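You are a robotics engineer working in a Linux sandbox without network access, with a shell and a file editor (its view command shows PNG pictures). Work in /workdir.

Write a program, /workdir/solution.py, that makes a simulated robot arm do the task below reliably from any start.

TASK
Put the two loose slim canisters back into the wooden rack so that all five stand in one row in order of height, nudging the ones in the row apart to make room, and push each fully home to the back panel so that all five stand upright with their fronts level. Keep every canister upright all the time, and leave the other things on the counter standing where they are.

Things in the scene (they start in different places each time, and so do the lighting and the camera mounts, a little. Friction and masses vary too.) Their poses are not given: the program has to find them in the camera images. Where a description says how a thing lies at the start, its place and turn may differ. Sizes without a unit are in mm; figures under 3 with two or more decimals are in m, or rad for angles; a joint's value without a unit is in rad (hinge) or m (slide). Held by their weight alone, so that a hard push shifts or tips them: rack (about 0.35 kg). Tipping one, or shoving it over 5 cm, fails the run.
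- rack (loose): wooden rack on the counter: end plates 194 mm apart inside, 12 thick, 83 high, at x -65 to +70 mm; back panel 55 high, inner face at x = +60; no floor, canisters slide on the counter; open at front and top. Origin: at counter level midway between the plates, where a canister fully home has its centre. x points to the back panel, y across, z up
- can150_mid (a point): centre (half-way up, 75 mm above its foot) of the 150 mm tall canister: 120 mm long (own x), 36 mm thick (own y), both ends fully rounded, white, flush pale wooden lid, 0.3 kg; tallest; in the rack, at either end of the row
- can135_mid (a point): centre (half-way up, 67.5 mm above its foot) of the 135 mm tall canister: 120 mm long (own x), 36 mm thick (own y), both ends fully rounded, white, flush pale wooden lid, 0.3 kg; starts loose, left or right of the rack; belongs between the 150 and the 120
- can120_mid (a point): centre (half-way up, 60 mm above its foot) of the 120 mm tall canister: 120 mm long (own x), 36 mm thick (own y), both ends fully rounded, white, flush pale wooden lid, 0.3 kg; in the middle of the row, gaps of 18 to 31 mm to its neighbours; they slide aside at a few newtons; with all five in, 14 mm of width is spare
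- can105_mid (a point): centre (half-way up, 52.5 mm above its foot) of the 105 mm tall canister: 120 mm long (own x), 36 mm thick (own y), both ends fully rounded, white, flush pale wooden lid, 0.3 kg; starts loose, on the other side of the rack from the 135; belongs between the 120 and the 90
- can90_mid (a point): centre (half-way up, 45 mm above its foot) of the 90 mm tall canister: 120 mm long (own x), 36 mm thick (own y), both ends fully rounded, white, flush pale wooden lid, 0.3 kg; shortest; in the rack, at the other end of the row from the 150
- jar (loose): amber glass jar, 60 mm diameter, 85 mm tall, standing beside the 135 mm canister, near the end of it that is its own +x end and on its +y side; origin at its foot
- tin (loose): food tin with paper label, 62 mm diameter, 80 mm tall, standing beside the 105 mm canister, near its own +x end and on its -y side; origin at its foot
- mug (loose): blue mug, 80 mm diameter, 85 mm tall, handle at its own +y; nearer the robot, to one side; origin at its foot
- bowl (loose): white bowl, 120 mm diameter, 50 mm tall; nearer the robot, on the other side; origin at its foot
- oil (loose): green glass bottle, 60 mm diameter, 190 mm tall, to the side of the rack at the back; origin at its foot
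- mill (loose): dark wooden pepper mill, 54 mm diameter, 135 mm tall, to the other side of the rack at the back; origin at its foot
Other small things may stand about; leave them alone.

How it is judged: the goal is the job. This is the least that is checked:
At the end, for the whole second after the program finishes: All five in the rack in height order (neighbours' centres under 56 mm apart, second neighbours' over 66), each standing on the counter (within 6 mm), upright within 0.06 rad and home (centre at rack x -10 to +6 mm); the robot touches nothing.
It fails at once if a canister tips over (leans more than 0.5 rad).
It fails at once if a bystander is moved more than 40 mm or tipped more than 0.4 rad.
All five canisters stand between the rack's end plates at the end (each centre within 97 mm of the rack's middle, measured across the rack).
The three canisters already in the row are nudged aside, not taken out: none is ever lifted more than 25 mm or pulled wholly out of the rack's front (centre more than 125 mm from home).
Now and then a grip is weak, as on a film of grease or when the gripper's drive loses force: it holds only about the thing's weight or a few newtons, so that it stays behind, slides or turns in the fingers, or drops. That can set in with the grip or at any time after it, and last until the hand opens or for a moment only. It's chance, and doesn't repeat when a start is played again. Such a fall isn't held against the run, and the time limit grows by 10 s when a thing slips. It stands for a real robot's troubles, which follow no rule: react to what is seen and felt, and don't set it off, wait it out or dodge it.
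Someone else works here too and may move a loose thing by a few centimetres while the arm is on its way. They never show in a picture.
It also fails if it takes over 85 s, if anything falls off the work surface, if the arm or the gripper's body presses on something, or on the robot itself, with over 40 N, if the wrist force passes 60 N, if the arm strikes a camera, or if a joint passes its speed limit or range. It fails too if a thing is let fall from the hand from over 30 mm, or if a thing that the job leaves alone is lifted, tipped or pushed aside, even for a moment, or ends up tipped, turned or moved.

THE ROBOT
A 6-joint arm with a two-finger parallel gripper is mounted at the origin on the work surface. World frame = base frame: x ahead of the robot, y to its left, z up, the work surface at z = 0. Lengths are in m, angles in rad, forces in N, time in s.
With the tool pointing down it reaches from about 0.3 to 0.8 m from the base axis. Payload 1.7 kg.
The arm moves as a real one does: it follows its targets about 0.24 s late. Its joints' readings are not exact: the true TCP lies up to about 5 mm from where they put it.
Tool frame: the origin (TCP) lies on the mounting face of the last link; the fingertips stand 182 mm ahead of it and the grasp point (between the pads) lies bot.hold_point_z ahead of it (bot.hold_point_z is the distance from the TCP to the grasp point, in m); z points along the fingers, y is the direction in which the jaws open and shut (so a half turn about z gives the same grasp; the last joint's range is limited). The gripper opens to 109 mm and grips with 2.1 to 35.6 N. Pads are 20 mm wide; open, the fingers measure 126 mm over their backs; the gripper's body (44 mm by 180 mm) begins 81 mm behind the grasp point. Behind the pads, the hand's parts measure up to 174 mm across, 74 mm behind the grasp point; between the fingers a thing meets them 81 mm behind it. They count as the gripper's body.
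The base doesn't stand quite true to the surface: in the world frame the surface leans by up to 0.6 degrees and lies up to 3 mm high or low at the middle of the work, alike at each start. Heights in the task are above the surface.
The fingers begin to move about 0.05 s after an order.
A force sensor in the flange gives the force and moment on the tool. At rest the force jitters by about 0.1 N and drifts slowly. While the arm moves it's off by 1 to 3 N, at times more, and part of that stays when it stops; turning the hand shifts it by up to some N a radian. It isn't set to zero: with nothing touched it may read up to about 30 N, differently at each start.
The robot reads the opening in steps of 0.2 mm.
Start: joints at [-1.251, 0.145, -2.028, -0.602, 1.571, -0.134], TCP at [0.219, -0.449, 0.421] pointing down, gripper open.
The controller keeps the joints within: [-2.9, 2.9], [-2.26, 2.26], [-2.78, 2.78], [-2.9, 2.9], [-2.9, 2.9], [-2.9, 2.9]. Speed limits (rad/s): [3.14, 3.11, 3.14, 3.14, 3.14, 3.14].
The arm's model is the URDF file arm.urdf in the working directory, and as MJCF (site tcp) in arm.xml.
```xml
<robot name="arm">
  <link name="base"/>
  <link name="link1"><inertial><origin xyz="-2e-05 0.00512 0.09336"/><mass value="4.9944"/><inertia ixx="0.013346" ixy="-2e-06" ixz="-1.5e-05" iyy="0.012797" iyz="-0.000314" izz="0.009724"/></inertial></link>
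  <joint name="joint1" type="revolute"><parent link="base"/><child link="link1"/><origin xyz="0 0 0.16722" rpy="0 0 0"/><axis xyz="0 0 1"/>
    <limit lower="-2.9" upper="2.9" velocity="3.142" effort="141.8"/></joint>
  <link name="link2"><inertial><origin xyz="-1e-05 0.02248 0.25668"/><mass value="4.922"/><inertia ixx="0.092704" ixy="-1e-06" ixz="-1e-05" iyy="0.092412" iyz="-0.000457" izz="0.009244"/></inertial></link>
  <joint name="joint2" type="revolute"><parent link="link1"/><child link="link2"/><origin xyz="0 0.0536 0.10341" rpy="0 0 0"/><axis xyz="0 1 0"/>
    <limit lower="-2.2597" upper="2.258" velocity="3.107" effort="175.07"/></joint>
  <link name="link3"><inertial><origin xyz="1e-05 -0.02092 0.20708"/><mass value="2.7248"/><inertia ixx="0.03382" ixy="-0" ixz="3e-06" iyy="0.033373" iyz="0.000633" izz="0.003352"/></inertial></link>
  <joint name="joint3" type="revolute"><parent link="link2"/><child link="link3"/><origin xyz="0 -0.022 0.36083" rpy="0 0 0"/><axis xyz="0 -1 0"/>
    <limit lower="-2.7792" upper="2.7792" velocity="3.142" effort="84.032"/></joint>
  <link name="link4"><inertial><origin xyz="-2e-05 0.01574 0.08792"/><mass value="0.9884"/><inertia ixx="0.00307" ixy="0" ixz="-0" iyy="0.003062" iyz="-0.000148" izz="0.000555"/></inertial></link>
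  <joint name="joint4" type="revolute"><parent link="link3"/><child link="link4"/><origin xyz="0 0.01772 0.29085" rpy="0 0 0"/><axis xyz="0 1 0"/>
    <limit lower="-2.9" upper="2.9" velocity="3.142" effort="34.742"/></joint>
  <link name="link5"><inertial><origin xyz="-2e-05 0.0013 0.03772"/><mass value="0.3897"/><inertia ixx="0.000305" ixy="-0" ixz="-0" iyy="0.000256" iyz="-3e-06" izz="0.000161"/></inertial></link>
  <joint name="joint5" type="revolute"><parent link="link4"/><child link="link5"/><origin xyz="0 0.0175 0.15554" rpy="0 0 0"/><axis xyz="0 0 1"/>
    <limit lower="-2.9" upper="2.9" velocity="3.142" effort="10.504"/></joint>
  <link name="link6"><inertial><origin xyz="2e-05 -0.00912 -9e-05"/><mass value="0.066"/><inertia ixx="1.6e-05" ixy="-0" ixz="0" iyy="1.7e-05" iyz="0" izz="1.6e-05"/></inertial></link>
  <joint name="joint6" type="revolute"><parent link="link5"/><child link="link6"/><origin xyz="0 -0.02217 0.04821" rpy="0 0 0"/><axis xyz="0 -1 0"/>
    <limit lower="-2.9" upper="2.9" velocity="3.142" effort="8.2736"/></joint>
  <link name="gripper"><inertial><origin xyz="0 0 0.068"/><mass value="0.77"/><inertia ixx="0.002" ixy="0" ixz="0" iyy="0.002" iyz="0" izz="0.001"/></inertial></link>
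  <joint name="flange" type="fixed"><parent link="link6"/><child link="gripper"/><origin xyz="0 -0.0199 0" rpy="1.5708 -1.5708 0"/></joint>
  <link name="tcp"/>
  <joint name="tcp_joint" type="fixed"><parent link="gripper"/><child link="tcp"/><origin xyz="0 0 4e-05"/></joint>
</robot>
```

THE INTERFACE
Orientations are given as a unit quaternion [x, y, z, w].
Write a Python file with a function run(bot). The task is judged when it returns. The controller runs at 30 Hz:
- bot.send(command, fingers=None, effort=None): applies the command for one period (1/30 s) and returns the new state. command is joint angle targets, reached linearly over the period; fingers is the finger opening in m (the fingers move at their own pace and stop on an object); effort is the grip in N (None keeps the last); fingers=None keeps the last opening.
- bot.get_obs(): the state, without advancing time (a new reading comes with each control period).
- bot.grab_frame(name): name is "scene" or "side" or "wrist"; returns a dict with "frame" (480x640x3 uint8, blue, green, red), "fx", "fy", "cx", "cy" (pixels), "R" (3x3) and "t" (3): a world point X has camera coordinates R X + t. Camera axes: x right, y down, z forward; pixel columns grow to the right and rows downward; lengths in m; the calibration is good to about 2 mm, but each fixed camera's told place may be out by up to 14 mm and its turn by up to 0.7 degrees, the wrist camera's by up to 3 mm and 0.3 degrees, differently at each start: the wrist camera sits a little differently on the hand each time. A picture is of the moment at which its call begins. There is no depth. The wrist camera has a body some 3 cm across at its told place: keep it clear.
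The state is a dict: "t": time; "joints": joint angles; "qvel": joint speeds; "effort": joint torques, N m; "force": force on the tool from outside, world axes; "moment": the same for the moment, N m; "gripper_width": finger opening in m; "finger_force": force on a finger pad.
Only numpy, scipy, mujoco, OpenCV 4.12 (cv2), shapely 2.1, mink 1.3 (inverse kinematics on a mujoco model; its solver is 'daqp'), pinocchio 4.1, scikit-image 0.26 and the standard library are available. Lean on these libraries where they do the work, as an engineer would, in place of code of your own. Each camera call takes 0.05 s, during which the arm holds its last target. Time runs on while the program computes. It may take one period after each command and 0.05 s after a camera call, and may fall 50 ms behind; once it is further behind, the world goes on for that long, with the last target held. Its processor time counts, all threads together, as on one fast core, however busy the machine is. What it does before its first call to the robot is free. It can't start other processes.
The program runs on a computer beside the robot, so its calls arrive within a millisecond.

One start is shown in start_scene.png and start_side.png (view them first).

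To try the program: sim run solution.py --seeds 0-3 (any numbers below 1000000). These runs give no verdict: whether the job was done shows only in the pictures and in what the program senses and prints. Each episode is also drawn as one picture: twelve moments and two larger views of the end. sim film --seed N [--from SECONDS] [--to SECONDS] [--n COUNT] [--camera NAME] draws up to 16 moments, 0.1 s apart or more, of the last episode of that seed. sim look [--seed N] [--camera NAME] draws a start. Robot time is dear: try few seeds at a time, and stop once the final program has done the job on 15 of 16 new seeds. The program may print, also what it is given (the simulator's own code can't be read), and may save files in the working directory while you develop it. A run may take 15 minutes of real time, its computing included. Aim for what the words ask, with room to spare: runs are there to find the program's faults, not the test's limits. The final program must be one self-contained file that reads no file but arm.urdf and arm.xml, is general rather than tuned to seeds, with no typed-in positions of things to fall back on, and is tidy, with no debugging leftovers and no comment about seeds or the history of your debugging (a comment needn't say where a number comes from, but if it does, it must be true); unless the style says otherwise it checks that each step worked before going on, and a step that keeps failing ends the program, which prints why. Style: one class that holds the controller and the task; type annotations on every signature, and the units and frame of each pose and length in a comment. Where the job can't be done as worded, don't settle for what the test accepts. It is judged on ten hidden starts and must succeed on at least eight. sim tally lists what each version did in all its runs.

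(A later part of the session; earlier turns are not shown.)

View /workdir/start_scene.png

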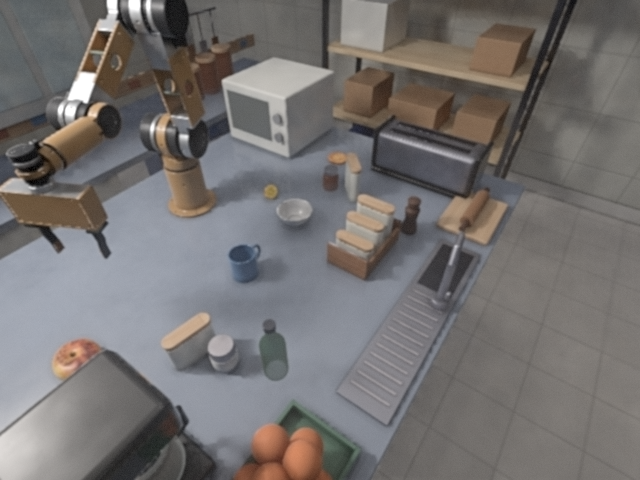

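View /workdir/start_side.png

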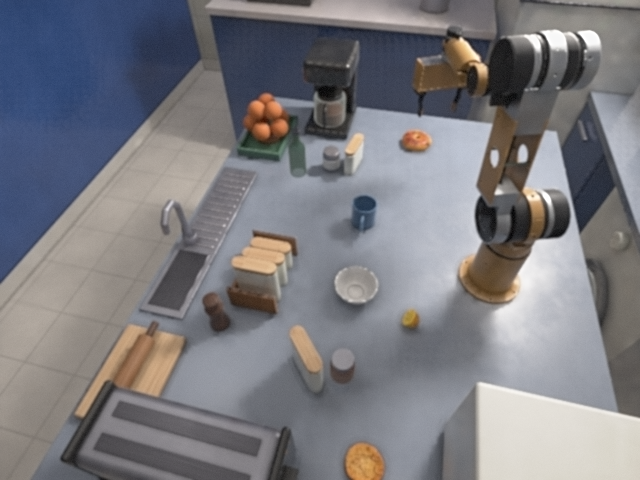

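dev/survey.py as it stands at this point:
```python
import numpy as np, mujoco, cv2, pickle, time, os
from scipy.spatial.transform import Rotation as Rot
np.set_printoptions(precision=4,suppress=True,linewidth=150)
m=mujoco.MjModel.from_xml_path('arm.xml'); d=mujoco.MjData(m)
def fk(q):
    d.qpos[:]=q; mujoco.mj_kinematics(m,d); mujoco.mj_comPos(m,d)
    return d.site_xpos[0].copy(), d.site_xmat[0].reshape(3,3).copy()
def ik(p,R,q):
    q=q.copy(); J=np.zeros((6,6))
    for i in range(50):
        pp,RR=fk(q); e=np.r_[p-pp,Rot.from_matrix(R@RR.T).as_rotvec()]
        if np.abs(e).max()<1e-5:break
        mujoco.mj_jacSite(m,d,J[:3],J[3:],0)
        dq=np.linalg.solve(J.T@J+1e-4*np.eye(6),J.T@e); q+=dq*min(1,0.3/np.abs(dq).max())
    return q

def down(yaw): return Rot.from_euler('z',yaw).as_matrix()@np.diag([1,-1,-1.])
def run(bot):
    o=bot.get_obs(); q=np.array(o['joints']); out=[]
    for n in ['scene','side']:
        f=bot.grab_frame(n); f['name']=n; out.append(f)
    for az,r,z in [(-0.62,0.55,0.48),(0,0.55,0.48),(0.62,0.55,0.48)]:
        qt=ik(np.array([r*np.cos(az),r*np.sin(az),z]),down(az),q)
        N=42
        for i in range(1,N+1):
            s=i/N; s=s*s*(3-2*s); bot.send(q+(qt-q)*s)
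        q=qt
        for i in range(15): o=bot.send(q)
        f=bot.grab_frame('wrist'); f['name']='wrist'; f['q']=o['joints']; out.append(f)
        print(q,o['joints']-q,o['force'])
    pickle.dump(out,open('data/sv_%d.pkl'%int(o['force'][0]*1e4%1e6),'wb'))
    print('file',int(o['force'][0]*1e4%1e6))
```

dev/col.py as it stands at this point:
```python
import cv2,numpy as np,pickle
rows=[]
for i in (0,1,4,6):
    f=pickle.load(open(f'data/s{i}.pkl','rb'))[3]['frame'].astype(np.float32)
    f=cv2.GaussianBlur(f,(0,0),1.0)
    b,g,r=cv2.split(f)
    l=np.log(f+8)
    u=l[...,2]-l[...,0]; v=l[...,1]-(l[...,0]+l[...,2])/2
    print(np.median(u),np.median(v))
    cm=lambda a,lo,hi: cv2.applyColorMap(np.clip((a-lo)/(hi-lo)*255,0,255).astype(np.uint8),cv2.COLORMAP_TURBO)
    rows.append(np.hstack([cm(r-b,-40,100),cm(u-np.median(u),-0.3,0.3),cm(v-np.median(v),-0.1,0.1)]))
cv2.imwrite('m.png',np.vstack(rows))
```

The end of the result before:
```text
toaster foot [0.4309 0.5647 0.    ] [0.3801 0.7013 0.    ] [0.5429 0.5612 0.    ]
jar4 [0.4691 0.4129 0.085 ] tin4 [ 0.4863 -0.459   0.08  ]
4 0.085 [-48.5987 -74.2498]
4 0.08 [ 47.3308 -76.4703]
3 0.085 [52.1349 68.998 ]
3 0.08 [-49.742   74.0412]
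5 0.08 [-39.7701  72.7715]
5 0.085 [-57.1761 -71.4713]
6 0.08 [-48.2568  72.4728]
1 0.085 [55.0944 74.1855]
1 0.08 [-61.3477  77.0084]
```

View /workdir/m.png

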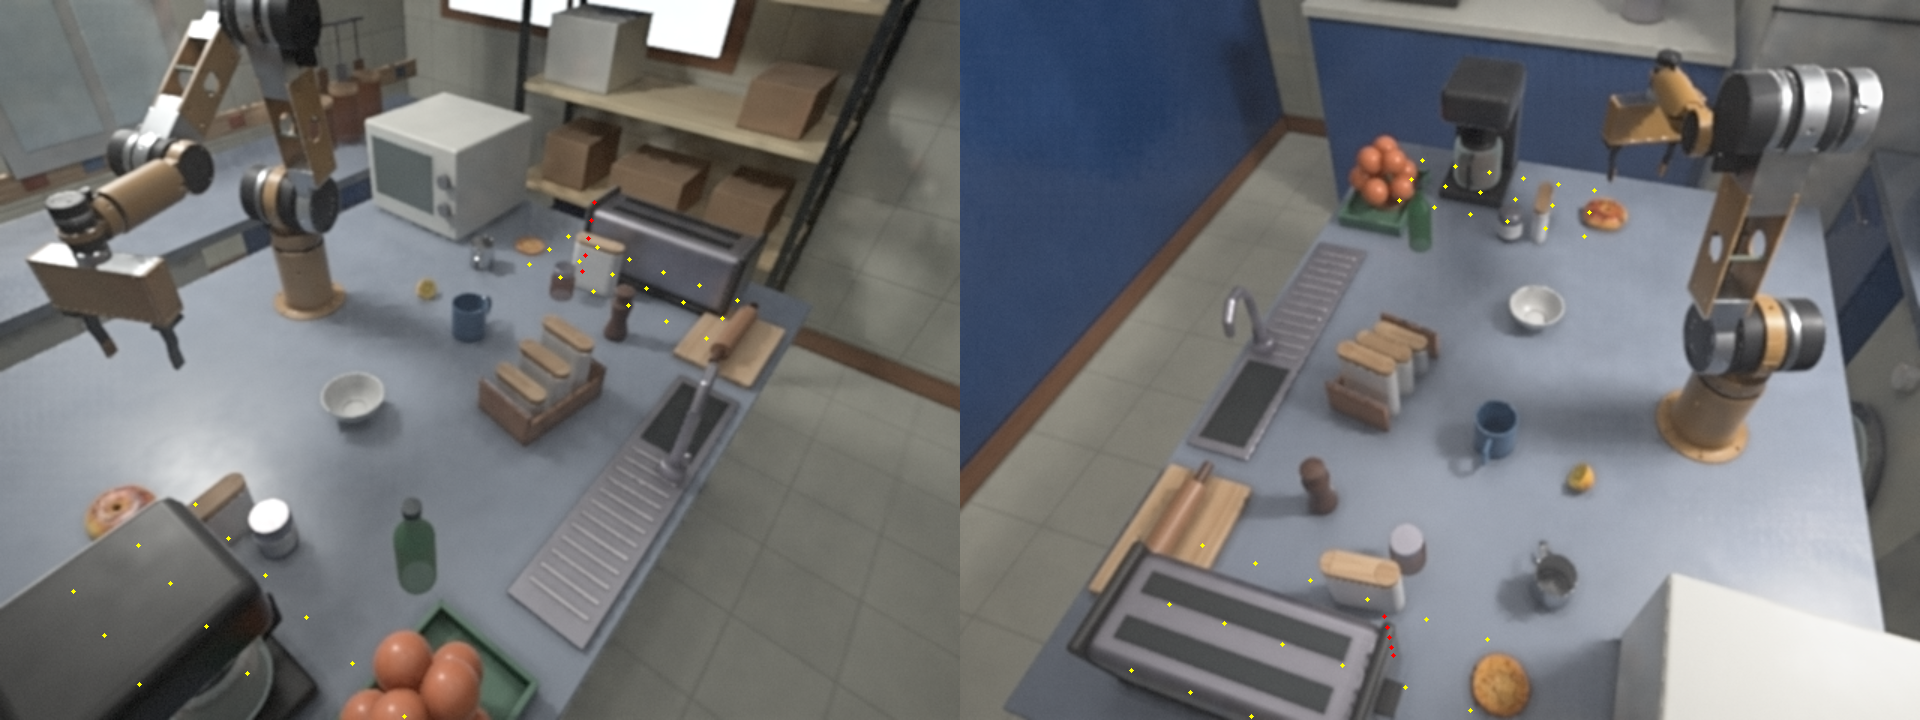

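```bash
cd /workdir; cat > solution.py <<'E'
"""Put two loose canisters back into the rack, in order of height.

The hand slides the row apart, carries each loose canister low over the counter into the
front of its gap, and pushes it home with the shut fingers. The wrist camera measures the
lids and the rack, and maps the counter for the carry.

Units are m, rad, s and N, except that a canister is named by its height in mm.
A *pose* is [x, y, z, yaw] of an upright thing, in the world frame unless said otherwise:
  canister  centre of its foot, yaw along its length
  rack      its origin, yaw towards the back panel
  hand      midway between the fingertips, pointing down, yaw towards the wrist camera
"""
from collections.abc import Callable, Sequence
from typing import Any

import cv2
import mink
import mujoco
import numpy as np
from scipy import ndimage
from skimage.graph import MCP_Geometric

Array = np.ndarray
View = dict[str, Any]  # a wrist picture with its projection, colour channels and hand pose

# Canisters and rack (m)
HALF_LENGTH, RADIUS, LID_BAND = 0.060, 0.018, 0.008
SPINE = HALF_LENGTH - RADIUS  # from the centre to the middle of a rounded end
INSIDE = 0.097  # from the rack's middle to an end plate
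NEIGHBOURS = {135: (150, 120), 105: (120, 90)}

# Arm and hand
RATE = 30.0  # Hz
LEAD = 0.135  # s, the part of the arm's lateness that leading the targets takes out
TIP = 0.182  # m, from the TCP to the fingertips
PAD = 0.010  # m, half the width of a finger
OPEN = 0.054  # m, finger opening round a canister
GRIP, SOFT_GRIP = 30.0, 10.0  # N
BUMP = 20.0  # N, a change of wrist force that stops a move
FAST, BRISK, CARRY, CAREFUL = 0.50, 0.22, 0.17, 0.08  # m/s

# Heights of the fingertips (m)
SURVEY_Z, MAP_Z, OVERVIEW_Z = 0.36, 0.30, 0.22  # above the counter
HOVER, DEPTH, SHALLOW = 0.018, 0.023, 0.014  # above a lid; below it in a grip

# The carry (m)
LEVELS = (0.007, 0.062, 0.097, 0.205)  # foot: just off the counter; over bowl; over mug; over all
LEVEL_COSTS = (1.0, 9.0, 13.0, 40.0)  # per unit of path
MARGIN = 0.009  # least room between the canister and anything else
MOUTH = -0.120  # rack x of a canister's centre, lined up just outside its gap
HAND_STOP = -0.073  # rack x up to which the fingers stay clear of the row's fronts
TAIL_GRIP = 0.026  # how far behind the centre to grip, so as to get deeper into the gap
CELL = 0.004  # of the counter map


# ---------------------------------------------------------------- geometry

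def rot2(yaw: float) -> Array:
    return np.array([[np.cos(yaw), -np.sin(yaw)], [np.sin(yaw), np.cos(yaw)]])


def compose(frame: Array, local: Sequence[float]) -> Array:
    """The pose given as `local` in `frame`, in the frame's parent."""
    return frame + np.r_[rot2(frame[3]) @ local[:2], local[2:]]


def relative(frame: Array, pose: Array) -> Array:
    """`pose` as seen from `frame`, its yaw reduced by half turns."""
    delta = pose - frame
    return np.r_[delta[:2] @ rot2(frame[3]), delta[2], (delta[3] + np.pi / 2) % np.pi - np.pi / 2]


def facing(pose: Array, yaw: float) -> Array:
    """A canister's pose, turned by half turns to be nearest to `yaw`."""
    return np.r_[pose[:3], pose[3] + np.pi * round((yaw - pose[3]) / np.pi)]


def at_height(pose: Array, z: float) -> Array:
    return np.r_[pose[:2], z, pose[3]]


def place(points: Array, pose: Array) -> Array:
    """Points (n x 3) in a thing's own frame, in the world frame."""
    return np.c_[points[:, :2] @ rot2(pose[3]).T + pose[:2], points[:, 2] + pose[2]]


def box(xs: Sequence[float], ys: Sequence[float], zs: Sequence[float]) -> Array:
    return np.array([[x, y, z] for x in xs for y in ys for z in zs])


def canister_slab(low: float, high: float) -> Array:
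    """Corner points of a canister between two heights, in its own frame."""
    angle = np.linspace(-np.pi / 2, np.pi / 2, 13)
    end = np.c_[SPINE + RADIUS * np.cos(angle), RADIUS * np.sin(angle)]
    return np.array([[x, y, z] for z in (low, high) for x, y in np.r_[end, -end]])


def end_plate(side: int) -> Array:
    """Corner points of a round-topped end plate, in the rack frame."""
    angle = np.linspace(0, np.pi, 7)
    profile = np.r_[np.c_[0.006 * np.cos(angle), 0.077 + 0.006 * np.sin(angle)], [[-0.006, 0], [0.006, 0]]]
    return np.array([[x, side * (INSIDE + 0.006) + y, z] for x in (-0.065, 0.070) for y, z in profile])


def hand_parts(opening: float) -> list[Array]:
    """Convex parts of the hand that the wrist camera can see, in the hand frame."""
    parts = [box((-0.022, 0.022), (-0.09, 0.09), (0.095, 0.13))]
    for side in (1, -1):
        inner = side * opening / 2
        parts.append(np.r_[box((-PAD, PAD), (inner, inner + side * 0.008), (0, 0.03)),
                           box((-PAD, PAD), (inner, inner + side * 0.013), (0.05, 0.09))])
        parts.append(box((-PAD, PAD), (inner, inner + side * 0.045), (0.075, 0.09)))
    return parts


RACK_PARTS = [end_plate(1), end_plate(-1), box((0.060, 0.070), (-INSIDE - 0.006, INSIDE + 0.006), (0, 0.055))]
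LIDS = {h: canister_slab(h / 1000 - LID_BAND, h / 1000) for h in (150, 135, 120, 105, 90)}
BODIES = {h: canister_slab(0, h / 1000) for h in LIDS}


# ---------------------------------------------------------------- vision

def project(view: View, points: Array) -> Array:
    """Pixels (n x 2) of world points (n x 3)."""
    ray = points @ view["P"][:, :3].T + view["P"][:, 3]
    return ray[:, :2] / np.maximum(ray[:, 2:], 0.01)


def paint(mask: Array, view: View, points: Array, grow: int) -> None:
    """Set the outline of a convex thing (world points) in `mask`, `grow` pixels too large."""
    hull = cv2.convexHull(project(view, points).round().astype(np.int32))
    cv2.fillConvexPoly(mask, hull, 1)
    cv2.polylines(mask, [hull], True, 1, 2 * grow + 1)


def make_view(shot: dict[str, Any], hand: Array, opening: float, tint: Array | None) -> View:
    """Prepare a picture. Its colour ratios, which shadows hardly change, are taken
    relative to the counter's `tint` (None: the commonest colour in this picture)."""
    lens = np.array([[shot["fx"], 0, shot["cx"]], [0, shot["fy"], shot["cy"]], [0, 0, 1]])
    turn, shift = np.asarray(shot["R"]), np.asarray(shot["t"])
    blue, green, red = cv2.split(cv2.GaussianBlur(shot["frame"].astype(np.float32), (0, 0), 0.8) + 8)
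    warmth, greenness = cv2.log(red / blue), cv2.log(green / cv2.sqrt(red * blue))
    if tint is None:
        tint = np.array([np.median(warmth[:270:4, ::4]), np.median(greenness[:270:4, ::4])])
    warmth, greenness = warmth - float(tint[0]), greenness - float(tint[1])
    view = {"P": lens @ np.c_[turn, shift], "eye": -turn.T @ shift, "hand": hand, "tint": tint,
            "light": green, "warmth": warmth, "greenness": greenness,
            "wood": warmth * green, "pale wood": (warmth + 4 * greenness) * green}
    view["blind"] = np.pad(np.zeros(np.subtract(green.shape, 6), np.uint8), 3, constant_values=1)
    for part in hand_parts(opening):
        paint(view["blind"], view, place(part, hand), 11)
    return view


def sample(image: Array, pixels: Array, outside: float) -> Array:
    """Image values at (column, row) positions (n x m x 2)."""
    mode = cv2.INTER_LINEAR if image.dtype == np.float32 else cv2.INTER_NEAREST
    return cv2.remap(image, pixels.astype(np.float32), None, mode, borderValue=outside)


def rectify(view: View, image: Array, z: float, corner: Array, shape: Sequence[int]) -> Array:
    """The image laid on the world plane at height z, as a grid [x, y] of CELLs from `corner`."""
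    grid = np.array([[0, CELL, corner[0]], [CELL, 0, corner[1]], [0, 0, z], [0, 0, 1]])
    return cv2.warpPerspective(image, view["P"] @ grid, (shape[1], shape[0]),
                               flags=cv2.INTER_NEAREST | cv2.WARP_INVERSE_MAP)


def silhouette(view: View, parts: list[Array], pose: Array) -> tuple[Array, Array]:
    """Points (own frame) on the outline of a thing of convex parts, and their normals in the image."""
    pixels = [project(view, place(part, pose)).astype(np.float32) for part in parts]
    hulls = [cv2.convexHull(px, returnPoints=False)[:, 0] for px in pixels]
    points, normals = [], []
    for index, (part, px, hull) in enumerate(zip(parts, pixels, hulls)):
        ahead = np.roll(hull, -1)
        edges = px[ahead] - px[hull]
        lengths = np.linalg.norm(edges, axis=1) + 1e-9
        ends = np.cumsum(lengths)
        along = np.linspace(0, ends[-1], 110, endpoint=False)
        i = np.searchsorted(ends, along)
        share = (1 - (ends[i] - along) / lengths[i])[:, None]
        normal = np.c_[edges[i, 1], -edges[i, 0]] / lengths[i, None]
        outside = (px[hull[i]] + edges[i] * share + 3 * normal).tolist()
        others = [pixels[j][hulls[j]] for j in range(len(parts)) if j != index]
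        bare = [all(cv2.pointPolygonTest(other, point, False) < 0 for other in others) for point in outside]
        points.append((part[hull[i]] * (1 - share) + part[ahead[i]] * share)[bare])
        normals.append(normal[bare])
    return np.concatenate(points), np.concatenate(normals)


def fit_outline(view: View, channel: str, parts: list[Array], guess: Array, hidden: Array,
                free: Sequence[int] = (0, 1, 2, 3)) -> tuple[Array, float, float]:
    """Fit the `free` entries of a pose to the edges at which `channel` falls off outwards.

    Returns the pose, the share of the visible outline that lies on an edge, and the share
    of the outline that is visible."""
    pose, free = np.array(guess, float), list(free)
    damping = np.diag(np.array([1e5, 1e5, 1e5, 1e3])[free])
    for reach in (16, 8, 4, 3):  # pixels
        points, normals = silhouette(view, parts, pose)
        pixels = project(view, place(points, pose))
        seen = sample(hidden, pixels[:, None], 1)[:, 0] == 0
        if seen.sum() < 12:
            return pose, 0.0, 0.0
        points, normals, pixels = points[seen], normals[seen], pixels[seen]
        steps = np.arange(-reach - 2, reach + 3)
        lines = pixels[:, None] + steps[None, :, None] * normals[:, None]
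        profiles = sample(view[channel], lines, 0)
        falls = (profiles[:, :-2] - profiles[:, 2:]) * (sample(hidden, lines, 1)[:, 1:-1] == 0)
        peak = np.argmax(falls[:, 1:-1] * (1 - 0.4 * (steps[2:-2] / reach) ** 2), axis=1) + 1
        before, top, after = (falls[np.arange(len(peak)), peak + k] for k in (-1, 0, 1))
        misses = steps[peak + 1] + np.clip((before - after) / np.minimum(2 * (before - 2 * top + after), -1e-6), -1, 1)
        strength = np.clip((top - 5) / 15, 0, 1)
        slopes = np.stack([((project(view, place(points, pose + nudge)) - pixels) * normals).sum(axis=1) / 1e-5
                           for nudge in 1e-5 * np.eye(4)[free]], axis=1)
        change = np.zeros(len(free))
        for scale in (reach, reach / 2, reach / 3, reach / 3):
            weights = strength / (1 + ((misses - slopes @ change) / scale) ** 2) ** 2
            change = np.linalg.solve(slopes.T @ (slopes * weights[:, None]) + damping, slopes.T @ (weights * misses))
        pose[free] += change
    on_edge = (np.abs(misses - slopes @ change) < 1.6) & (strength > 0.1)
    return pose, float(on_edge.mean()), float(seen.mean())


def find_lids(view: View) -> list[Array]:
    """World poses of all clearly seen lids, with z at the lid."""
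    guess_z, half = 0.120, view["eye"][2] - 0.06
    corner, size = view["eye"][:2] - half, int(2 * half / CELL)
    wooden = (view["warmth"] > 0.28) & (view["greenness"] > 0)
    signs = rectify(view, np.where(wooden, 1, -1).astype(np.float32) * (view["blind"] == 0),
                    guess_z, corner, (size, size))
    grid = np.mgrid[-17:18, -17:18].transpose(1, 2, 0) * CELL
    yaws = np.arange(0, np.pi, np.pi / 15)
    scores = []
    for yaw in yaws:
        local = np.abs(grid @ rot2(yaw))
        depth = RADIUS - np.hypot(np.maximum(local[..., 0] - SPINE, 0), local[..., 1])
        inner, ring = depth > 0.001, np.abs(depth + 0.0045) < 0.0035
        template = 0.65 * inner / inner.sum() - 0.35 * ring / ring.sum()
        scores.append(cv2.filter2D(signs, -1, template.astype(np.float32), borderType=cv2.BORDER_CONSTANT))
    best, best_yaw = np.max(scores, axis=0), yaws[np.argmax(scores, axis=0)]
    found = []
    while best.max() > 0.5:
        cell = np.unravel_index(best.argmax(), best.shape)
        guess = np.r_[corner + CELL * np.array(cell), 0, best_yaw[cell]]
        covered = place(BODIES[120] * (1, 1.4, 1), guess)[:, :2]
        cv2.fillConvexPoly(best, cv2.convexHull(((covered - corner) / CELL)[:, ::-1].round().astype(np.int32)), 0)
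        for _ in range(2):
            guess, quality, visible = fit_outline(view, "pale wood", [LIDS[120]], guess, view["blind"])
        if quality > 0.85 and visible > 0.8 and abs(guess[2]) < 0.045:
            found.append(guess + (0, 0, guess_z, 0))
    return found


# ---------------------------------------------------------------- counter map and carry path

def room_maps(views: list[View], known: list[Array], ground: float, corner: Array,
              shape: Sequence[int], solid: list[Array]) -> list[Array]:
    """For each carry level, the distance (m) from every cell to the nearest obstacle.

    A point in space is empty if some view shows bare counter through it. Where the views
    show only `known` things (world points), the `solid` ones among them count instead."""
    slices = (0.008, 0.028, 0.048, 0.078, 0.110)  # m, through small things, bowl rim, tin, mill
    empty, foreign, seen = (np.zeros((len(slices), *shape), bool) for _ in range(3))
    for view in views:
        edges = cv2.morphologyEx(view["light"], cv2.MORPH_GRADIENT, np.ones((3, 3))) > 0.13 * view["light"]
        bare = ((view["warmth"] > -0.10) & (view["warmth"] < 0.06) & (np.abs(view["greenness"]) < 0.025)
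                & (view["light"] > 45) & ~edges)
        label = 2 - cv2.morphologyEx(bare.astype(np.uint8), cv2.MORPH_OPEN, np.ones((7, 7)))
        explained = np.zeros_like(label)
        for points in known:
            paint(explained, view, points, 8)
        label[(explained == 1) & (label == 2)] = 3
        label[view["blind"] == 1] = 0
        for k, z in enumerate(slices):
            labels = rectify(view, label, ground + z, corner, shape)
            empty[k] |= labels == 1
            foreign[k] |= labels == 2
            seen[k] |= labels > 0
    taken = ~empty & (foreign | ~seen)
    maps = []
    for level in LEVELS:
        blocked = taken[np.array(slices) > level - 0.005].any(axis=0).astype(np.uint8)
        for points in solid:
            if points[:, 2].max() > ground + level - MARGIN:
                cells = ((points[:, :2] - corner) / CELL)[:, ::-1].round().astype(np.int32)
                cv2.fillConvexPoly(blocked, cv2.convexHull(cells), 1)
        maps.append(distances(blocked))
    return maps


def distances(blocked: Array) -> Array:
    """Distance (m) from every cell of a map to the nearest blocked one, 1 m at most."""
    cells = cv2.distanceTransform((blocked == 0).astype(np.uint8), cv2.DIST_L2, cv2.DIST_MASK_PRECISE)
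    return np.minimum((cells - 0.5) * CELL, 1.0).astype(np.float32)


def room_at(room: Array, corner: Array, states: Array, spots: Array) -> Array:
    """Least map value under `spots` (own frame, k x 2) of a thing at `states` (... x [x, y, yaw])."""
    x, y, yaw = states.reshape(-1, 3).T[:, :, None]
    rows = (x + np.cos(yaw) * spots[:, 0] - np.sin(yaw) * spots[:, 1] - corner[0]) / CELL
    columns = (y + np.sin(yaw) * spots[:, 0] + np.cos(yaw) * spots[:, 1] - corner[1]) / CELL
    return ndimage.map_coordinates(room, [rows, columns], order=1, mode="nearest").min(axis=1).reshape(states.shape[:-1])


def cheapest_path(start: Array, goal: Array, cost: Callable[[Array], Array]) -> Array:
    """A smooth, cheap path of states [x, y, yaw] (world) from `start` to `goal`."""
    step = np.array([0.010, 0.010, np.radians(10)])
    slack = np.array([0.12, 0.10, 0.7])
    low = np.floor((np.minimum(start, goal) - slack - goal) / step).astype(int)
    high = np.ceil((np.maximum(start, goal) + slack - goal) / step).astype(int)
    states = goal + step * np.stack(np.mgrid[tuple(slice(a, b + 1) for a, b in zip(low, high))], axis=-1)
    search = MCP_Geometric(cost(states))
    search.find_costs([tuple(np.round((start - goal) / step).astype(int) - low)], [tuple(-low)])
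    path = np.array([start] + [states[cell] for cell in search.traceback(tuple(-low))[1:-1]] + [goal])
    for _ in range(6):
        path[1:-1] = (path[:-2] + 2 * path[1:-1] + path[2:]) / 4
    return path


# ---------------------------------------------------------------- controller and task

class CanisterRacker:
    """Moves the arm, keeps track of the canisters and the rack, and does the job."""

    def __init__(self, bot: Any) -> None:
        self.bot = bot
        model = mujoco.MjModel.from_xml_path("arm.xml")
        self.target, self.measured = mink.Configuration(model), mink.Configuration(model)
        self.reach_task = mink.FrameTask("tcp", "site", position_cost=1.0, orientation_cost=0.5)
        self.limits = [mink.ConfigurationLimit(model)]
        self.state = bot.get_obs()
        self.target.update(np.array(self.state["joints"]))
        self.command = np.array(self.state["joints"])  # rad, the last joint targets sent
        self.hand = self.measured_hand()  # world pose the hand was last sent to
        self.opening, self.effort = 0.0, GRIP  # m and N, as ordered
        self.tint: Array | None = None
        self.cans: dict[int, Array] = {}  # world poses
        self.rack = np.zeros(4)  # world pose
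        self.ground = 0.0  # m, world z of the counter under the rack
        self.loose: set[int] = set()
        self.tall_side = 1  # sign of rack y at the tall end of the row
        self.held: int | None = None
        self.in_hand = np.zeros(4)  # pose of the held canister in the hand frame
        self.skew = 0.0  # m, hand y at which the camera sees a gripped canister
        self.push_reach = PAD + HALF_LENGTH  # m, hand x at which it sees a pushed one

    # ------------------------------------------------------------ arm

    def measured_hand(self) -> Array:
        """World pose of the hand by the joint readings."""
        self.measured.update(np.array(self.state["joints"]))
        tcp = self.measured.get_transform_frame_to_world("tcp", "site").as_matrix()
        return np.r_[tcp[:3, 3] + TIP * tcp[:3, 2], np.arctan2(tcp[1, 0], tcp[0, 0])]

    def step(self, hand: Array) -> None:
        """Send the hand to a world pose for one period, leading the targets by their speed."""
        turn = mink.SO3.from_z_radians(hand[3]) @ mink.SO3.from_x_radians(np.pi)
        self.reach_task.set_target(mink.SE3.from_rotation_and_translation(turn, hand[:3] + (0, 0, TIP)))
        before = self.target.q.copy()
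        for _ in range(2):
            speeds = mink.solve_ik(self.target, [self.reach_task], 1.0, "daqp", damping=1e-6, limits=self.limits)
            self.target.integrate_inplace(speeds, 1.0)
        wanted = self.target.q + LEAD * RATE * (self.target.q - before)
        self.command = self.command + np.clip(wanted - self.command, -2.7 / RATE, 2.7 / RATE)
        self.hand = np.array(hand)
        self.state = self.bot.send(self.command, self.opening, self.effort)

    def wait(self, seconds: float) -> None:
        for _ in range(round(seconds * RATE)):
            self.step(self.hand)

    def halt(self) -> None:
        """Stop where the arm is now."""
        self.hand = self.measured_hand()
        self.command = np.array(self.state["joints"])
        self.target.update(self.command)
        self.wait(0.2)

    def wrist_force(self) -> Array:
        """Force on the tool (N) in the hand frame, in which the sensor's offset stays put."""
        force = np.asarray(self.state["force"])
        return np.r_[force[:2] @ rot2(self.measured_hand()[3]), force[2]]

    def move(self, waypoints: Sequence[Array], speed: float, watch: Callable[[], bool] | None = None,
             every: int = 6, settle: float = 0.17) -> bool:
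        """Take the hand smoothly through world poses, calling `watch` every so many periods.

        Stops and returns False on a bump, on losing a grip, or if `watch` returns False."""
        path = np.array([self.hand, *waypoints])
        legs = np.diff(path, axis=0)
        turn_rate = min(1.3, 6.5 * speed)  # rad/s
        times = np.r_[0, np.cumsum(np.maximum(np.linalg.norm(legs[:, :3], axis=1) / speed,
                                              np.abs(legs[:, 3]) / turn_rate) + 1e-6)]
        ramp = np.hanning(round(RATE * (0.25 + 0.6 * speed)) + 2)[1:-1]
        ticks = np.arange(1 - len(ramp), times[-1] * RATE + len(ramp) + round(settle * RATE)) / RATE
        poses = np.stack([np.convolve(np.interp(ticks, times, column), ramp / ramp.sum(), "valid")
                          for column in path.T], axis=1)
        resting = self.wrist_force()
        for tick, pose in enumerate(poses):
            self.step(pose)
            trouble = None
            if np.linalg.norm(self.wrist_force() - resting) > BUMP:
                trouble = "the hand bumped into something"
            elif self.held and not self.gripping():
                trouble = "the grip gave way"
            elif watch and tick % every == every - 1 and not watch():
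                trouble = "the canister moved"
            if trouble:
                self.halt()
                return self.setback(trouble)
        return True

    def travel(self, goal: Array, speed: float = FAST) -> bool:
        """Take the empty hand to a world pose, keeping the fingertips above all canisters."""
        clear = self.ground + 0.150 + HOVER
        far = np.linalg.norm(goal[:2] - self.hand[:2]) > 0.13
        clear += 0.045 * far
        over = [at_height(pose, max(pose[2], clear)) for pose in (self.hand, goal)]
        return self.move([*over, goal], speed if far else BRISK)

    def fingers(self, opening: float, effort: float = GRIP) -> None:
        """Order an opening (m) and wait for the fingers to come to rest."""
        self.opening, self.effort = opening, effort
        self.wait(0.1)
        for _ in range(30):
            width = self.state["gripper_width"]
            self.step(self.hand)
            if abs(self.state["gripper_width"] - width) < 0.0005:
                return

    def gripping(self) -> bool:
        return abs(self.state["gripper_width"] - 2 * RADIUS) < 0.003

    def setback(self, what: str) -> bool:
        print(f"{self.state['t']:.1f} s: {what}")
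        return False

    # ------------------------------------------------------------ seeing

    def look(self) -> View:
        self.state = self.bot.get_obs()
        view = make_view(self.bot.grab_frame("wrist"), self.measured_hand(), self.state["gripper_width"], self.tint)
        self.tint = view["tint"]
        return view

    def track(self, view: View, height: int, free: Sequence[int] = (0, 1, 2, 3)) -> bool:
        """Update a canister's pose if its lid shows close to where it is expected."""
        guess = compose(view["hand"], self.in_hand) if height == self.held else self.cans[height]
        pose, quality, visible = fit_outline(view, "pale wood", [LIDS[height]], guess, view["blind"], free)
        good = quality > 0.7 and visible > (0.5 if 2 in free else 0.1) and abs(pose[2] - guess[2]) < 0.009
        if good:
            self.cans[height] = pose
        return good

    def track_rack(self, view: View, guesses: Sequence[Array]) -> bool:
        """Update the rack's pose from the guess (world) that fits best."""
        hidden = view["blind"].copy()
        for height, pose in self.cans.items():
            paint(hidden, view, place(BODIES[height], pose), 4)
        fits = [fit_outline(view, "wood", RACK_PARTS, at_height(guess, self.ground), hidden, (0, 1, 3))
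                for guess in guesses]
        pose, quality, visible = max(fits, key=lambda fit: fit[1] * fit[2])
        good = quality > 0.5 and visible > 0.15
        if good:
            self.rack = pose
        return good

    def row(self) -> list[int]:
        return sorted(set(self.cans) - self.loose, reverse=True)

    def in_rack(self, height: int) -> Array:
        """A canister's pose in the rack frame."""
        return relative(self.rack, self.cans[height])

    def survey(self) -> bool:
        """Sweep the camera over the counter; find the five canisters and tell which is which."""
        sightings: list[Array] = []

        def collect() -> bool:
            sightings.extend(find_lids(self.look()))
            return True

        bearings = np.linspace(-0.85, 0.75, 12) * (1 if self.hand[1] < 0 else -1)
        arc = [np.array([0.56 * np.cos(b), 0.56 * np.sin(b), SURVEY_Z, b]) for b in bearings]
        self.move([at_height(self.hand, max(self.hand[2], OVERVIEW_Z + 0.02)), *arc], FAST, collect, every=9, settle=0)
        groups: list[list[Array]] = []
        for lid in sightings:
            group = next((g for g in groups if np.linalg.norm(g[0][:2] - lid[:2]) < 0.025), None)
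            if group is None:
                groups.append([lid])
            else:
                group.append(facing(lid, group[0][3]))
        if len(groups) < 5:
            return self.setback(f"only {len(groups)} canisters found")
        lids = [np.median(group, axis=0) for group in sorted(groups, key=len)[-5:]]
        middle = min(lids, key=lambda a: sorted(np.linalg.norm(a[:2] - b[:2]) for b in lids)[2])
        lids.sort(key=lambda lid: np.linalg.norm(lid[:2] - middle[:2]))
        by_height = [*sorted(lids[:3], key=lambda lid: lid[2]), *sorted(lids[3:], key=lambda lid: lid[2])]
        self.cans = {h: lid - (0, 0, h / 1000, 0) for h, lid in zip((90, 120, 150, 105, 135), by_height)}
        self.loose = {105, 135}
        self.rack = facing(self.cans[120], 0.0)
        self.ground = float(np.mean([self.cans[h][2] for h in self.row()]))
        self.tall_side = int(np.sign(self.in_rack(150)[1]))
        return True

    def inspect_rack(self) -> bool:
        """Measure the rack and its row from above the short end, where no lid hides another."""
        self.travel(compose(at_height(self.rack, self.ground), (-0.05, -0.03 * self.tall_side, OVERVIEW_Z, 0)))
        view = self.look()
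        if not all([self.track(view, height) for height in self.row()]):
            for lid in find_lids(view):
                height = min(LIDS, key=lambda h: abs(self.ground + h / 1000 - lid[2]))
                if height in self.row():
                    self.cans[height] = lid - (0, 0, height / 1000, 0)
            self.rack = facing(self.cans[120], self.rack[3])
            if not all([self.track(view, height) for height in self.row()]):
                return self.setback("a canister of the row is not to be seen")
        self.ground = float(np.mean([self.cans[h][2] for h in self.row()]))
        guesses = [compose(self.rack, (0, y, 0, 0)) for y in (0, -0.012, 0.012)]
        return self.track_rack(view, guesses) or self.setback("the rack is not to be seen")

    def find_again(self, view: View, height: int) -> bool:
        """Update a loose canister's pose, even if it has been moved."""
        if self.track(view, height):
            return True
        last = self.cans[height]
        lids = [lid - (0, 0, height / 1000, 0) for lid in find_lids(view)]
        lids = [lid for lid in lids if abs(lid[2] - last[2]) < 0.012]
        if lids:
            self.cans[height] = facing(min(lids, key=lambda lid: np.linalg.norm(lid[:2] - last[:2])), last[3])
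        return bool(lids)

    # ------------------------------------------------------------ gripping

    def grip(self, height: int, behind: float, depth: float) -> bool:
        """Grip a canister `depth` below its lid and `behind` its centre (m), looking before closing in."""
        def hand_at(above_lid: float) -> Array:
            return compose(self.cans[height], (-behind, -self.skew, height / 1000 + above_lid, 0))

        def unmoved() -> bool:
            expected = self.cans[height]
            return (self.track(self.look(), height)
                    and np.linalg.norm(self.cans[height][:2] - expected[:2]) < 0.005)

        self.opening = OPEN
        self.travel(hand_at(HOVER), BRISK)
        if not unmoved():
            return self.setback(f"the {height} mm canister is not where it was")
        if not self.move([hand_at(HOVER - 0.008), hand_at(-depth)], CAREFUL * 1.4, settle=0.1):
            return False
        if not unmoved():
            return self.setback(f"the {height} mm canister is not between the fingers")
        self.fingers(0.0)
        view = self.look()
        if not (self.gripping() and self.track(view, height)):
            return self.setback(f"the grip on the {height} mm canister failed")
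        self.held, self.in_hand = height, relative(view["hand"], self.cans[height])
        self.skew = self.in_hand[1] - self.in_hand[0] * self.in_hand[3]
        return True

    def firmly_held(self, view: View | None = None) -> bool:
        """Whether the held canister still sits in the fingers as it did when gripped."""
        view = view or self.look()
        if not self.track(view, self.held):
            return False
        slip = relative(view["hand"], self.cans[self.held]) - self.in_hand
        return bool(np.linalg.norm(slip[:3]) < 0.0045)

    def holding_at(self, pose: Array) -> Array:
        """The hand's world pose that puts the held canister at a world pose."""
        hand = np.r_[pose[:2], pose[2] - self.in_hand[2], pose[3] - self.in_hand[3]]
        return compose(hand, (-self.in_hand[0], -self.in_hand[1], 0, 0))

    def release(self) -> None:
        self.held = None
        self.fingers(OPEN - 0.004)

    def back_off(self) -> None:
        """Let go of whatever is in the fingers and rise clear of it."""
        if self.held or self.state["finger_force"] > 0.5:
            self.release()
        self.move([at_height(self.hand, max(self.hand[2], self.ground + OVERVIEW_Z))], BRISK, settle=0)

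    # ------------------------------------------------------------ making room

    def slide(self, height: int, stops: Callable[[], Sequence[float]]) -> bool:
        """Grip a canister of the row, ease it off the counter, and take it through `stops` (rack y, m)."""
        self.cans[height] = facing(self.cans[height], self.rack[3])
        if not self.grip(height, 0.0, DEPTH - 0.003):
            return False
        if not self.track_rack(self.look(), [self.rack]):
            return self.setback("the rack is not where it was")
        rest = self.cans[height][2] - self.rack[2]
        *on_the_way, last = stops()
        if not self.move([self.holding_at(compose(self.rack, (self.in_rack(height)[0], self.in_rack(height)[1], rest + 0.003, 0))),
                          *(self.holding_at(compose(self.rack, (-0.002, y, rest + 0.003, 0))) for y in on_the_way or [last])],
                         CAREFUL, settle=0.1):
            return False
        if on_the_way and not self.move([self.holding_at(compose(self.rack, (-0.002, last, rest + 0.003, 0)))], CAREFUL, settle=0):
            return False
        if not self.move([self.holding_at(compose(self.rack, (-0.0005, last, rest + 0.0003, 0)))], CAREFUL):
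            return False
        view = self.look()
        self.track(view, height)
        self.release()
        return True

    def gap(self, height: int) -> float:
        """Width (m) of the gap in which a loose canister belongs."""
        taller, shorter = NEIGHBOURS[height]
        return abs(self.in_rack(taller)[1] - self.in_rack(shorter)[1]) - 2 * RADIUS

    def make_room(self) -> bool:
        """Slide the tallest to its end plate, then use the middle one to push the shortest to the other."""
        if not self.inspect_rack():
            return False
        side, end = self.tall_side, INSIDE - RADIUS - 0.0008
        if side * self.in_rack(150)[1] < end - 0.002 and not self.slide(150, lambda: [side * end]):
            return False
        if not self.slide(120, lambda: [-side * (end - 2 * RADIUS), 0.0]):
            return False
        self.cans[90] = compose(self.rack, (self.in_rack(90)[0], -side * end, 0, 0))
        if not self.inspect_rack():
            return False
        return min(self.gap(135), self.gap(105)) > 0.038 or self.setback("the gaps are still too narrow")

    # ------------------------------------------------------------ fetching

    def slot(self, height: int, x: float, z: float) -> Array:
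        """World pose in line with a canister's gap, at rack x and z (m)."""
        y = np.mean([self.in_rack(h)[1] for h in NEIGHBOURS[height]])
        return compose(self.rack, (x, y, z, 0))

    def scout(self, height: int) -> list[View]:
        """Fly from the rack to above a loose canister, taking pictures of the way between."""
        views: list[View] = []

        def collect() -> bool:
            views.append(self.look())
            return True

        self.opening = 0.0
        can = self.cans[height]
        bearing = np.arctan2(can[1], can[0])
        self.cans[height] = facing(can, (bearing + self.rack[3]) / 2)
        front = compose(self.rack, (-0.14, 0, MAP_Z, 0))
        above = compose(at_height(self.cans[height], MAP_Z), (-0.05, 0, 0, 0))
        self.move([at_height(self.hand, max(self.hand[2], self.ground + OVERVIEW_Z)), front, above], FAST * 0.8, collect, every=7)
        collect()
        return views

    def plan_carry(self, height: int, views: list[View]) -> tuple[Array, float, float]:
        """The canister's path (world poses, z above the counter) to the mouth of its gap,
        and how far behind its centre and below its lid (m) to grip it."""
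        start, goal = self.cans[height], self.slot(height, MOUTH, 0)
        corner = np.minimum(start, goal)[:2] - 0.22
        shape = np.ceil((np.abs(start - goal)[:2] + 0.44) / CELL).astype(int)
        solid = [place(part, self.rack) for part in RACK_PARTS]
        solid += [place(BODIES[h], pose) for h, pose in self.cans.items() if h != height]
        maps = room_maps(views, [*solid, place(BODIES[height], start)], self.ground, corner, shape, solid)
        spine = np.c_[np.linspace(-SPINE, SPINE, 5), np.zeros(5)]

        def rooms(states: Array) -> Array:
            return np.array([room_at(room, corner, states, spine) - RADIUS for room in maps])

        def cost(states: Array) -> Array:
            return np.min([base + (np.maximum(0.035 - room, 0) / 0.01) ** 2 + 1e3 * (room < MARGIN + 0.002)
                           for base, room in zip(LEVEL_COSTS, rooms(states))], axis=0)

        states = cheapest_path(start[[0, 1, 3]], goal[[0, 1, 3]], cost)
        needed = np.take(LEVELS, np.argmax(rooms(states) >= MARGIN, axis=0))
        needed = ndimage.maximum_filter1d(needed, 5)
        levels = np.minimum(np.maximum.accumulate(needed), np.maximum.accumulate(needed[::-1])[::-1])
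        path = []
        for state, level, earlier in zip(states, levels, np.r_[0, levels]):
            if level > earlier and path:
                path.append(at_height(path[-1], level))
            elif level < earlier:
                path.append(np.insert(state, 2, earlier))
            path.append(np.insert(state, 2, level))
        tail_room = rooms(self.slot(height, HAND_STOP, 0)[[0, 1, 3]] - np.r_[rot2(goal[3])[:, 0] * 0.0, 0])
        behind = TAIL_GRIP
        self.debug = dict(maps=maps, corner=corner, path=np.array(path), rooms=rooms(states))
        return np.array(path), behind, DEPTH

    def fetch(self, height: int) -> bool:
        """Bring a loose canister into the front of its gap and stand it there."""
        views = self.scout(height)
        if not self.find_again(views[-1], height):
            return self.setback(f"the {height} mm canister is not to be seen")
        path, behind, depth = self.plan_carry(height, views)
        if not self.grip(height, behind, depth):
            return False
        grounds = np.linspace(self.cans[height][2], self.ground, len(path))
        path[:, 2] += grounds
        path[0, [0, 1, 3]] = self.cans[height][[0, 1, 3]]
        if not (self.move([self.holding_at(path[0])], CAREFUL, settle=0.1) and self.firmly_held()):
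            return self.set_down("the canister slipped as it was lifted")
        if not self.move([self.holding_at(pose) for pose in path[1:]], CARRY, self.firmly_held):
            return self.set_down("the carry was broken off")
        view = self.look()
        if not self.firmly_held(view):
            return self.set_down("the canister has slipped")
        self.in_hand = relative(view["hand"], self.cans[height])
        if not all([self.track(view, h, (0, 1)) for h in NEIGHBOURS[height]]):
            return self.set_down("the row is not where it was")
        level = path[-1, 2] - self.ground
        stop = HAND_STOP + self.in_hand[0]
        run_in = [self.slot(height, MOUTH + 0.005, level), self.slot(height, stop, level)]
        if not self.move([self.holding_at(pose) for pose in run_in], CAREFUL * 1.3, settle=0):
            return self.set_down("the canister did not go into its gap")
        self.effort = SOFT_GRIP
        self.move([self.holding_at(self.slot(height, stop, 0.0007))], CAREFUL * 1.3)
        self.cans[height] = compose(self.hand, self.in_hand)
        self.release()
        self.loose.discard(height)
        return True

    def set_down(self, why: str) -> bool:
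        self.setback(why)
        self.effort = SOFT_GRIP
        self.move([self.holding_at(at_height(compose(self.hand, self.in_hand), self.ground + 0.002))], CAREFUL)
        self.cans[self.held] = compose(self.hand, self.in_hand)
        self.release()
        return False

    # ------------------------------------------------------------ pushing home

    def push_home(self, height: int) -> bool:
        """Push a canister of the row to the back panel with the shut fingers."""
        x, y = self.in_rack(height)[:2]
        z = height / 1000 - 0.018

        def hand_at(can_x: float) -> Array:
            return compose(self.rack, (can_x - self.push_reach, y - self.skew, z, 0))

        ready = hand_at(x - 0.012)
        over = self.ground + max(height / 1000, max([h for h in self.row() if abs(h - height) < 20]) / 1000) + 0.012
        if not self.move([at_height(self.hand, max(self.hand[2], over)), at_height(ready, over)], BRISK, settle=0):
            return False
        self.fingers(0.0)
        if not self.move([ready], BRISK * 0.7, settle=0):
            return False
        if x < -0.015:
            if not self.move([hand_at(-0.007)], CAREFUL):
                return False
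            self.cans[height] = compose(self.rack, (-0.007, y, 0, 0))
            view = self.look()
            if self.track(view, height, (0, 1, 3)):
                self.push_reach = relative(view["hand"], self.cans[height])[0]
        done = self.move([hand_at(0.0003)], CAREFUL / 2)
        self.cans[height] = compose(self.rack, (0, self.in_rack(height)[1], 0, 0))
        self.move([hand_at(-0.008), at_height(hand_at(-0.008), z + self.ground + 0.03)], BRISK * 0.7, settle=0)
        return done

    def level_fronts(self) -> bool:
        """Check the row, and push whichever canisters still stand proud."""
        if not self.inspect_rack():
            return False
        print({h: (self.in_rack(h) * 1000).round(1) for h in self.row()})
        proud = [h for h in self.row() if self.in_rack(h)[0] < -0.002]
        for height in proud:
            self.push_home(height)
        return not proud

    # ------------------------------------------------------------ the job

    def insist(self, what: str, action: Callable[[], bool], tries: int = 3) -> None:
        """Try a step until it works; give up on the job if it keeps failing."""
        for _ in range(tries):
            if action():
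                print(f"{self.state['t']:.1f} s: done: {what}")
                return
            self.back_off()
        raise RuntimeError(f"could not {what} in {tries} tries")

    def do_job(self) -> None:
        self.insist("find the canisters", self.survey)
        self.insist("make room in the row", self.make_room)
        mouth = compose(self.rack, (MOUTH, 0, 0, 0))
        for height in sorted(self.loose, key=lambda h: np.linalg.norm(self.cans[h][:2] - mouth[:2])):
            self.insist(f"fetch the {height} mm canister", lambda: self.fetch(height), 4)
            self.insist(f"push the {height} mm canister home", lambda: self.push_home(height))
            if self.loose:
                self.insist("measure the row", self.inspect_rack)
        self.insist("level the fronts", self.level_fronts)


def run(bot: Any) -> None:
    cv2.setNumThreads(1)
    try:
        CanisterRacker(bot).do_job()
    except RuntimeError as failure:
        print(f"Stopped: {failure}")
E
cat > dev/patch.py <<'E'

# ---- development logging
import pickle as _pk, os as _os, time as _tm, traceback as _tb
np.set_printoptions(precision=4,suppress=True,linewidth=160)
_L={'log':[],'shots':[],'fits':[],'plans':[],'ev':[]}
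class _Bot:
    def __init__(s,b): s.b=b
    def get_obs(s): return s.b.get_obs()
    def send(s,c,f=None,e=None):
        o=s.b.send(c,f,e); r=_L['r']
        _L['log'].append(np.r_[o['t'],r.hand,o['joints'],o['force'],o['gripper_width'],o['finger_force'],r.held or 0,f,e,o['moment']]); return o
    def grab_frame(s,n):
        o=s.b.get_obs(); f=s.b.grab_frame(n); _L['shots'].append(dict(f,time=o['t'],w=o['gripper_width'],hand=_L['r'].measured_hand())); return f
_fit=fit_outline
def fit_outline(view,ch,parts,guess,hidden,*a):
    r=_fit(view,ch,parts,guess,hidden,*a); _L['fits'].append((len(_L['shots'])-1,ch,parts,np.array(guess),r)); return r
_cp=cheapest_path; _rm=room_maps
def room_maps(*a):
    m=_rm(*a); _L['plans'].append(dict(maps=m,corner=a[3],shot=len(_L['shots']),n=len(a[0]),args=a[1:])); return m
_pc=CanisterRacker.plan_carry
def _plan(s,*a):
    t=_tm.process_time(); r=_pc(s,*a); _L['plans'][-1].update(path=r[0].copy(),cans=dict(s.cans),rack=s.rack,h=a[0],ground=s.ground)
    print('  %.1f plan %.2fs'%(s.state['t'],_tm.process_time()-t),a[0],'n',len(r[0]),'levels',sorted(set(r[0][:,2].round(3).tolist())),'raised',int((r[0][:,2]>0.02).sum()),r[1:]); return r
CanisterRacker.plan_carry=_plan
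_ir=CanisterRacker.inspect_rack
def _insp(s):
    r=_ir(s); print('  %.1f rack'%s.state['t'],(s.rack*1000).round(1),' '.join('%d:%s'%(h,(s.in_rack(h)*1000)[[0,1,3]].round(1)) for h in s.row()),'skew %.1f reach %.1f'%(s.skew*1e3,s.push_reach*1e3)); return r
CanisterRacker.inspect_rack=_insp
def run(bot):
    cv2.setNumThreads(1)
    r=CanisterRacker(_Bot(bot)); _L['r']=r; tag=int(abs(r.state['force'][0])*1e4%1e5); print('tag',tag)
    try: r.do_job()
    except RuntimeError as e: print('Stopped:',e)
    except Exception: print(_tb.format_exc())
    finally:
        print('end %.1f'%r.state['t'])
        del _L['r']
        for s in _L['shots']: s['frame']=cv2.imencode('.jpg',s['frame'],[1,97,cv2.IMWRITE_JPEG_SAMPLING_FACTOR,cv2.IMWRITE_JPEG_SAMPLING_FACTOR_444])[1]
        _pk.dump(_L,open('data/r_%d.pkl'%tag,'wb'))
E
cat > dev/go.sh <<'E'
#!/bin/bash
cd /workdir; cat solution.py dev/patch.py > dev/logged.py
sim run dev/logged.py --seeds $1 | tee dev/last.txt
python - <<'P'
import re,os
s=None
for l in open('dev/last.txt'):
    m=re.match(r'seed (\d+):',l)
    if m: s=m[1]
    m=re.match(r'\s+tag (\d+)',l)
    if m and os.path.exists(f'data/r_{m[1]}.pkl'): os.rename(f'data/r_{m[1]}.pkl',f'data/run{s}.pkl')
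P
E
chmod +x dev/go.sh
cat > dev/t4.py <<'E'
import sys,time,pickle; sys.path.insert(0,'dev'); sys.path.insert(0,'.')
from survey import fk
from solution import *
cv2.setNumThreads(1); np.set_printoptions(precision=3,suppress=True)
for i in range(8):
    for f in pickle.load(open(f'data/s{i}.pkl','rb'))[2:]:
        p,R=fk(f['q']); t=time.process_time(); v=make_view(f,np.r_[p+TIP*R[:,2],np.arctan2(R[1,0],R[0,0])],0.109,None); t1=time.process_time()
        L=find_lids(v); print(i,'%.3f %.3f'%(t1-t,time.process_time()-t1),*L)
E
python dev/t4.py
```

```text
0 0.020 0.137 [ 0.537 -0.13   0.165  2.923]
0 0.020 0.128 [ 0.553 -0.059  0.121  2.915] [0.547 0.172 0.104 2.742] [0.568 0.    0.096 2.92 ]
0 0.013 0.080 [0.549 0.167 0.106 2.741]
1 0.018 0.098 [ 0.562 -0.251  0.102  2.381]
1 0.015 0.128 [ 0.613 -0.112  0.092  0.187] [ 0.603 -0.056  0.123  0.188] [ 0.551 -0.27   0.087  2.368] [0.591 0.006 0.155 0.19 ]
1 0.011 0.081 [0.445 0.415 0.135 2.58 ]
2 0.011 0.127
2 0.010 0.121 [ 0.638 -0.048  0.1    2.95 ] [ 0.625 -0.107  0.123  2.949] [ 0.614 -0.164  0.156  2.949]
2 0.011 0.080 [0.429 0.339 0.106 0.669]
3 0.012 0.153 [ 0.469 -0.435  0.11   0.775]
3 0.012 0.105 [ 0.569 -0.06   0.098  0.027] [ 0.572 -0.122  0.125  0.027] [ 0.574 -0.177  0.158  0.034]
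3 0.012 0.069 [0.48  0.297 0.138 1.725]
4 0.012 0.086 [ 0.412 -0.51   0.102  1.622]
4 0.012 0.120 [0.627 0.073 0.116 2.956] [0.615 0.015 0.09  2.953] [0.638 0.131 0.148 2.953]
4 0.012 0.102
5 0.012 0.086 [ 0.511 -0.382  0.137  2.676]
5 0.012 0.119 [0.603 0.079 0.119 3.039] [0.608 0.135 0.089 3.039] [0.598 0.019 0.153 3.037]
5 0.012 0.119 [0.567 0.393 0.103 2.535] [0.607 0.135 0.093 3.03 ]
6 0.012 0.104 [ 0.5   -0.271  0.138  1.343]
6 0.012 0.140 [ 0.61   0.021  0.095 -0.062] [ 0.605 -0.042  0.124 -0.063] [ 0.599 -0.098  0.152 -0.063]
6 0.012 0.107 [0.562 0.376 0.107 1.572]
7 0.012 0.090 [ 0.565 -0.344  0.136  2.116]
7 0.012 0.143 [ 0.639 -0.067  0.095  3.017] [ 0.647 -0.007  0.125  3.014] [0.505 0.214 0.1   1.529] [0.655 0.056 0.152 3.014]
7 0.012 0.089 [0.508 0.207 0.107 1.539]
```

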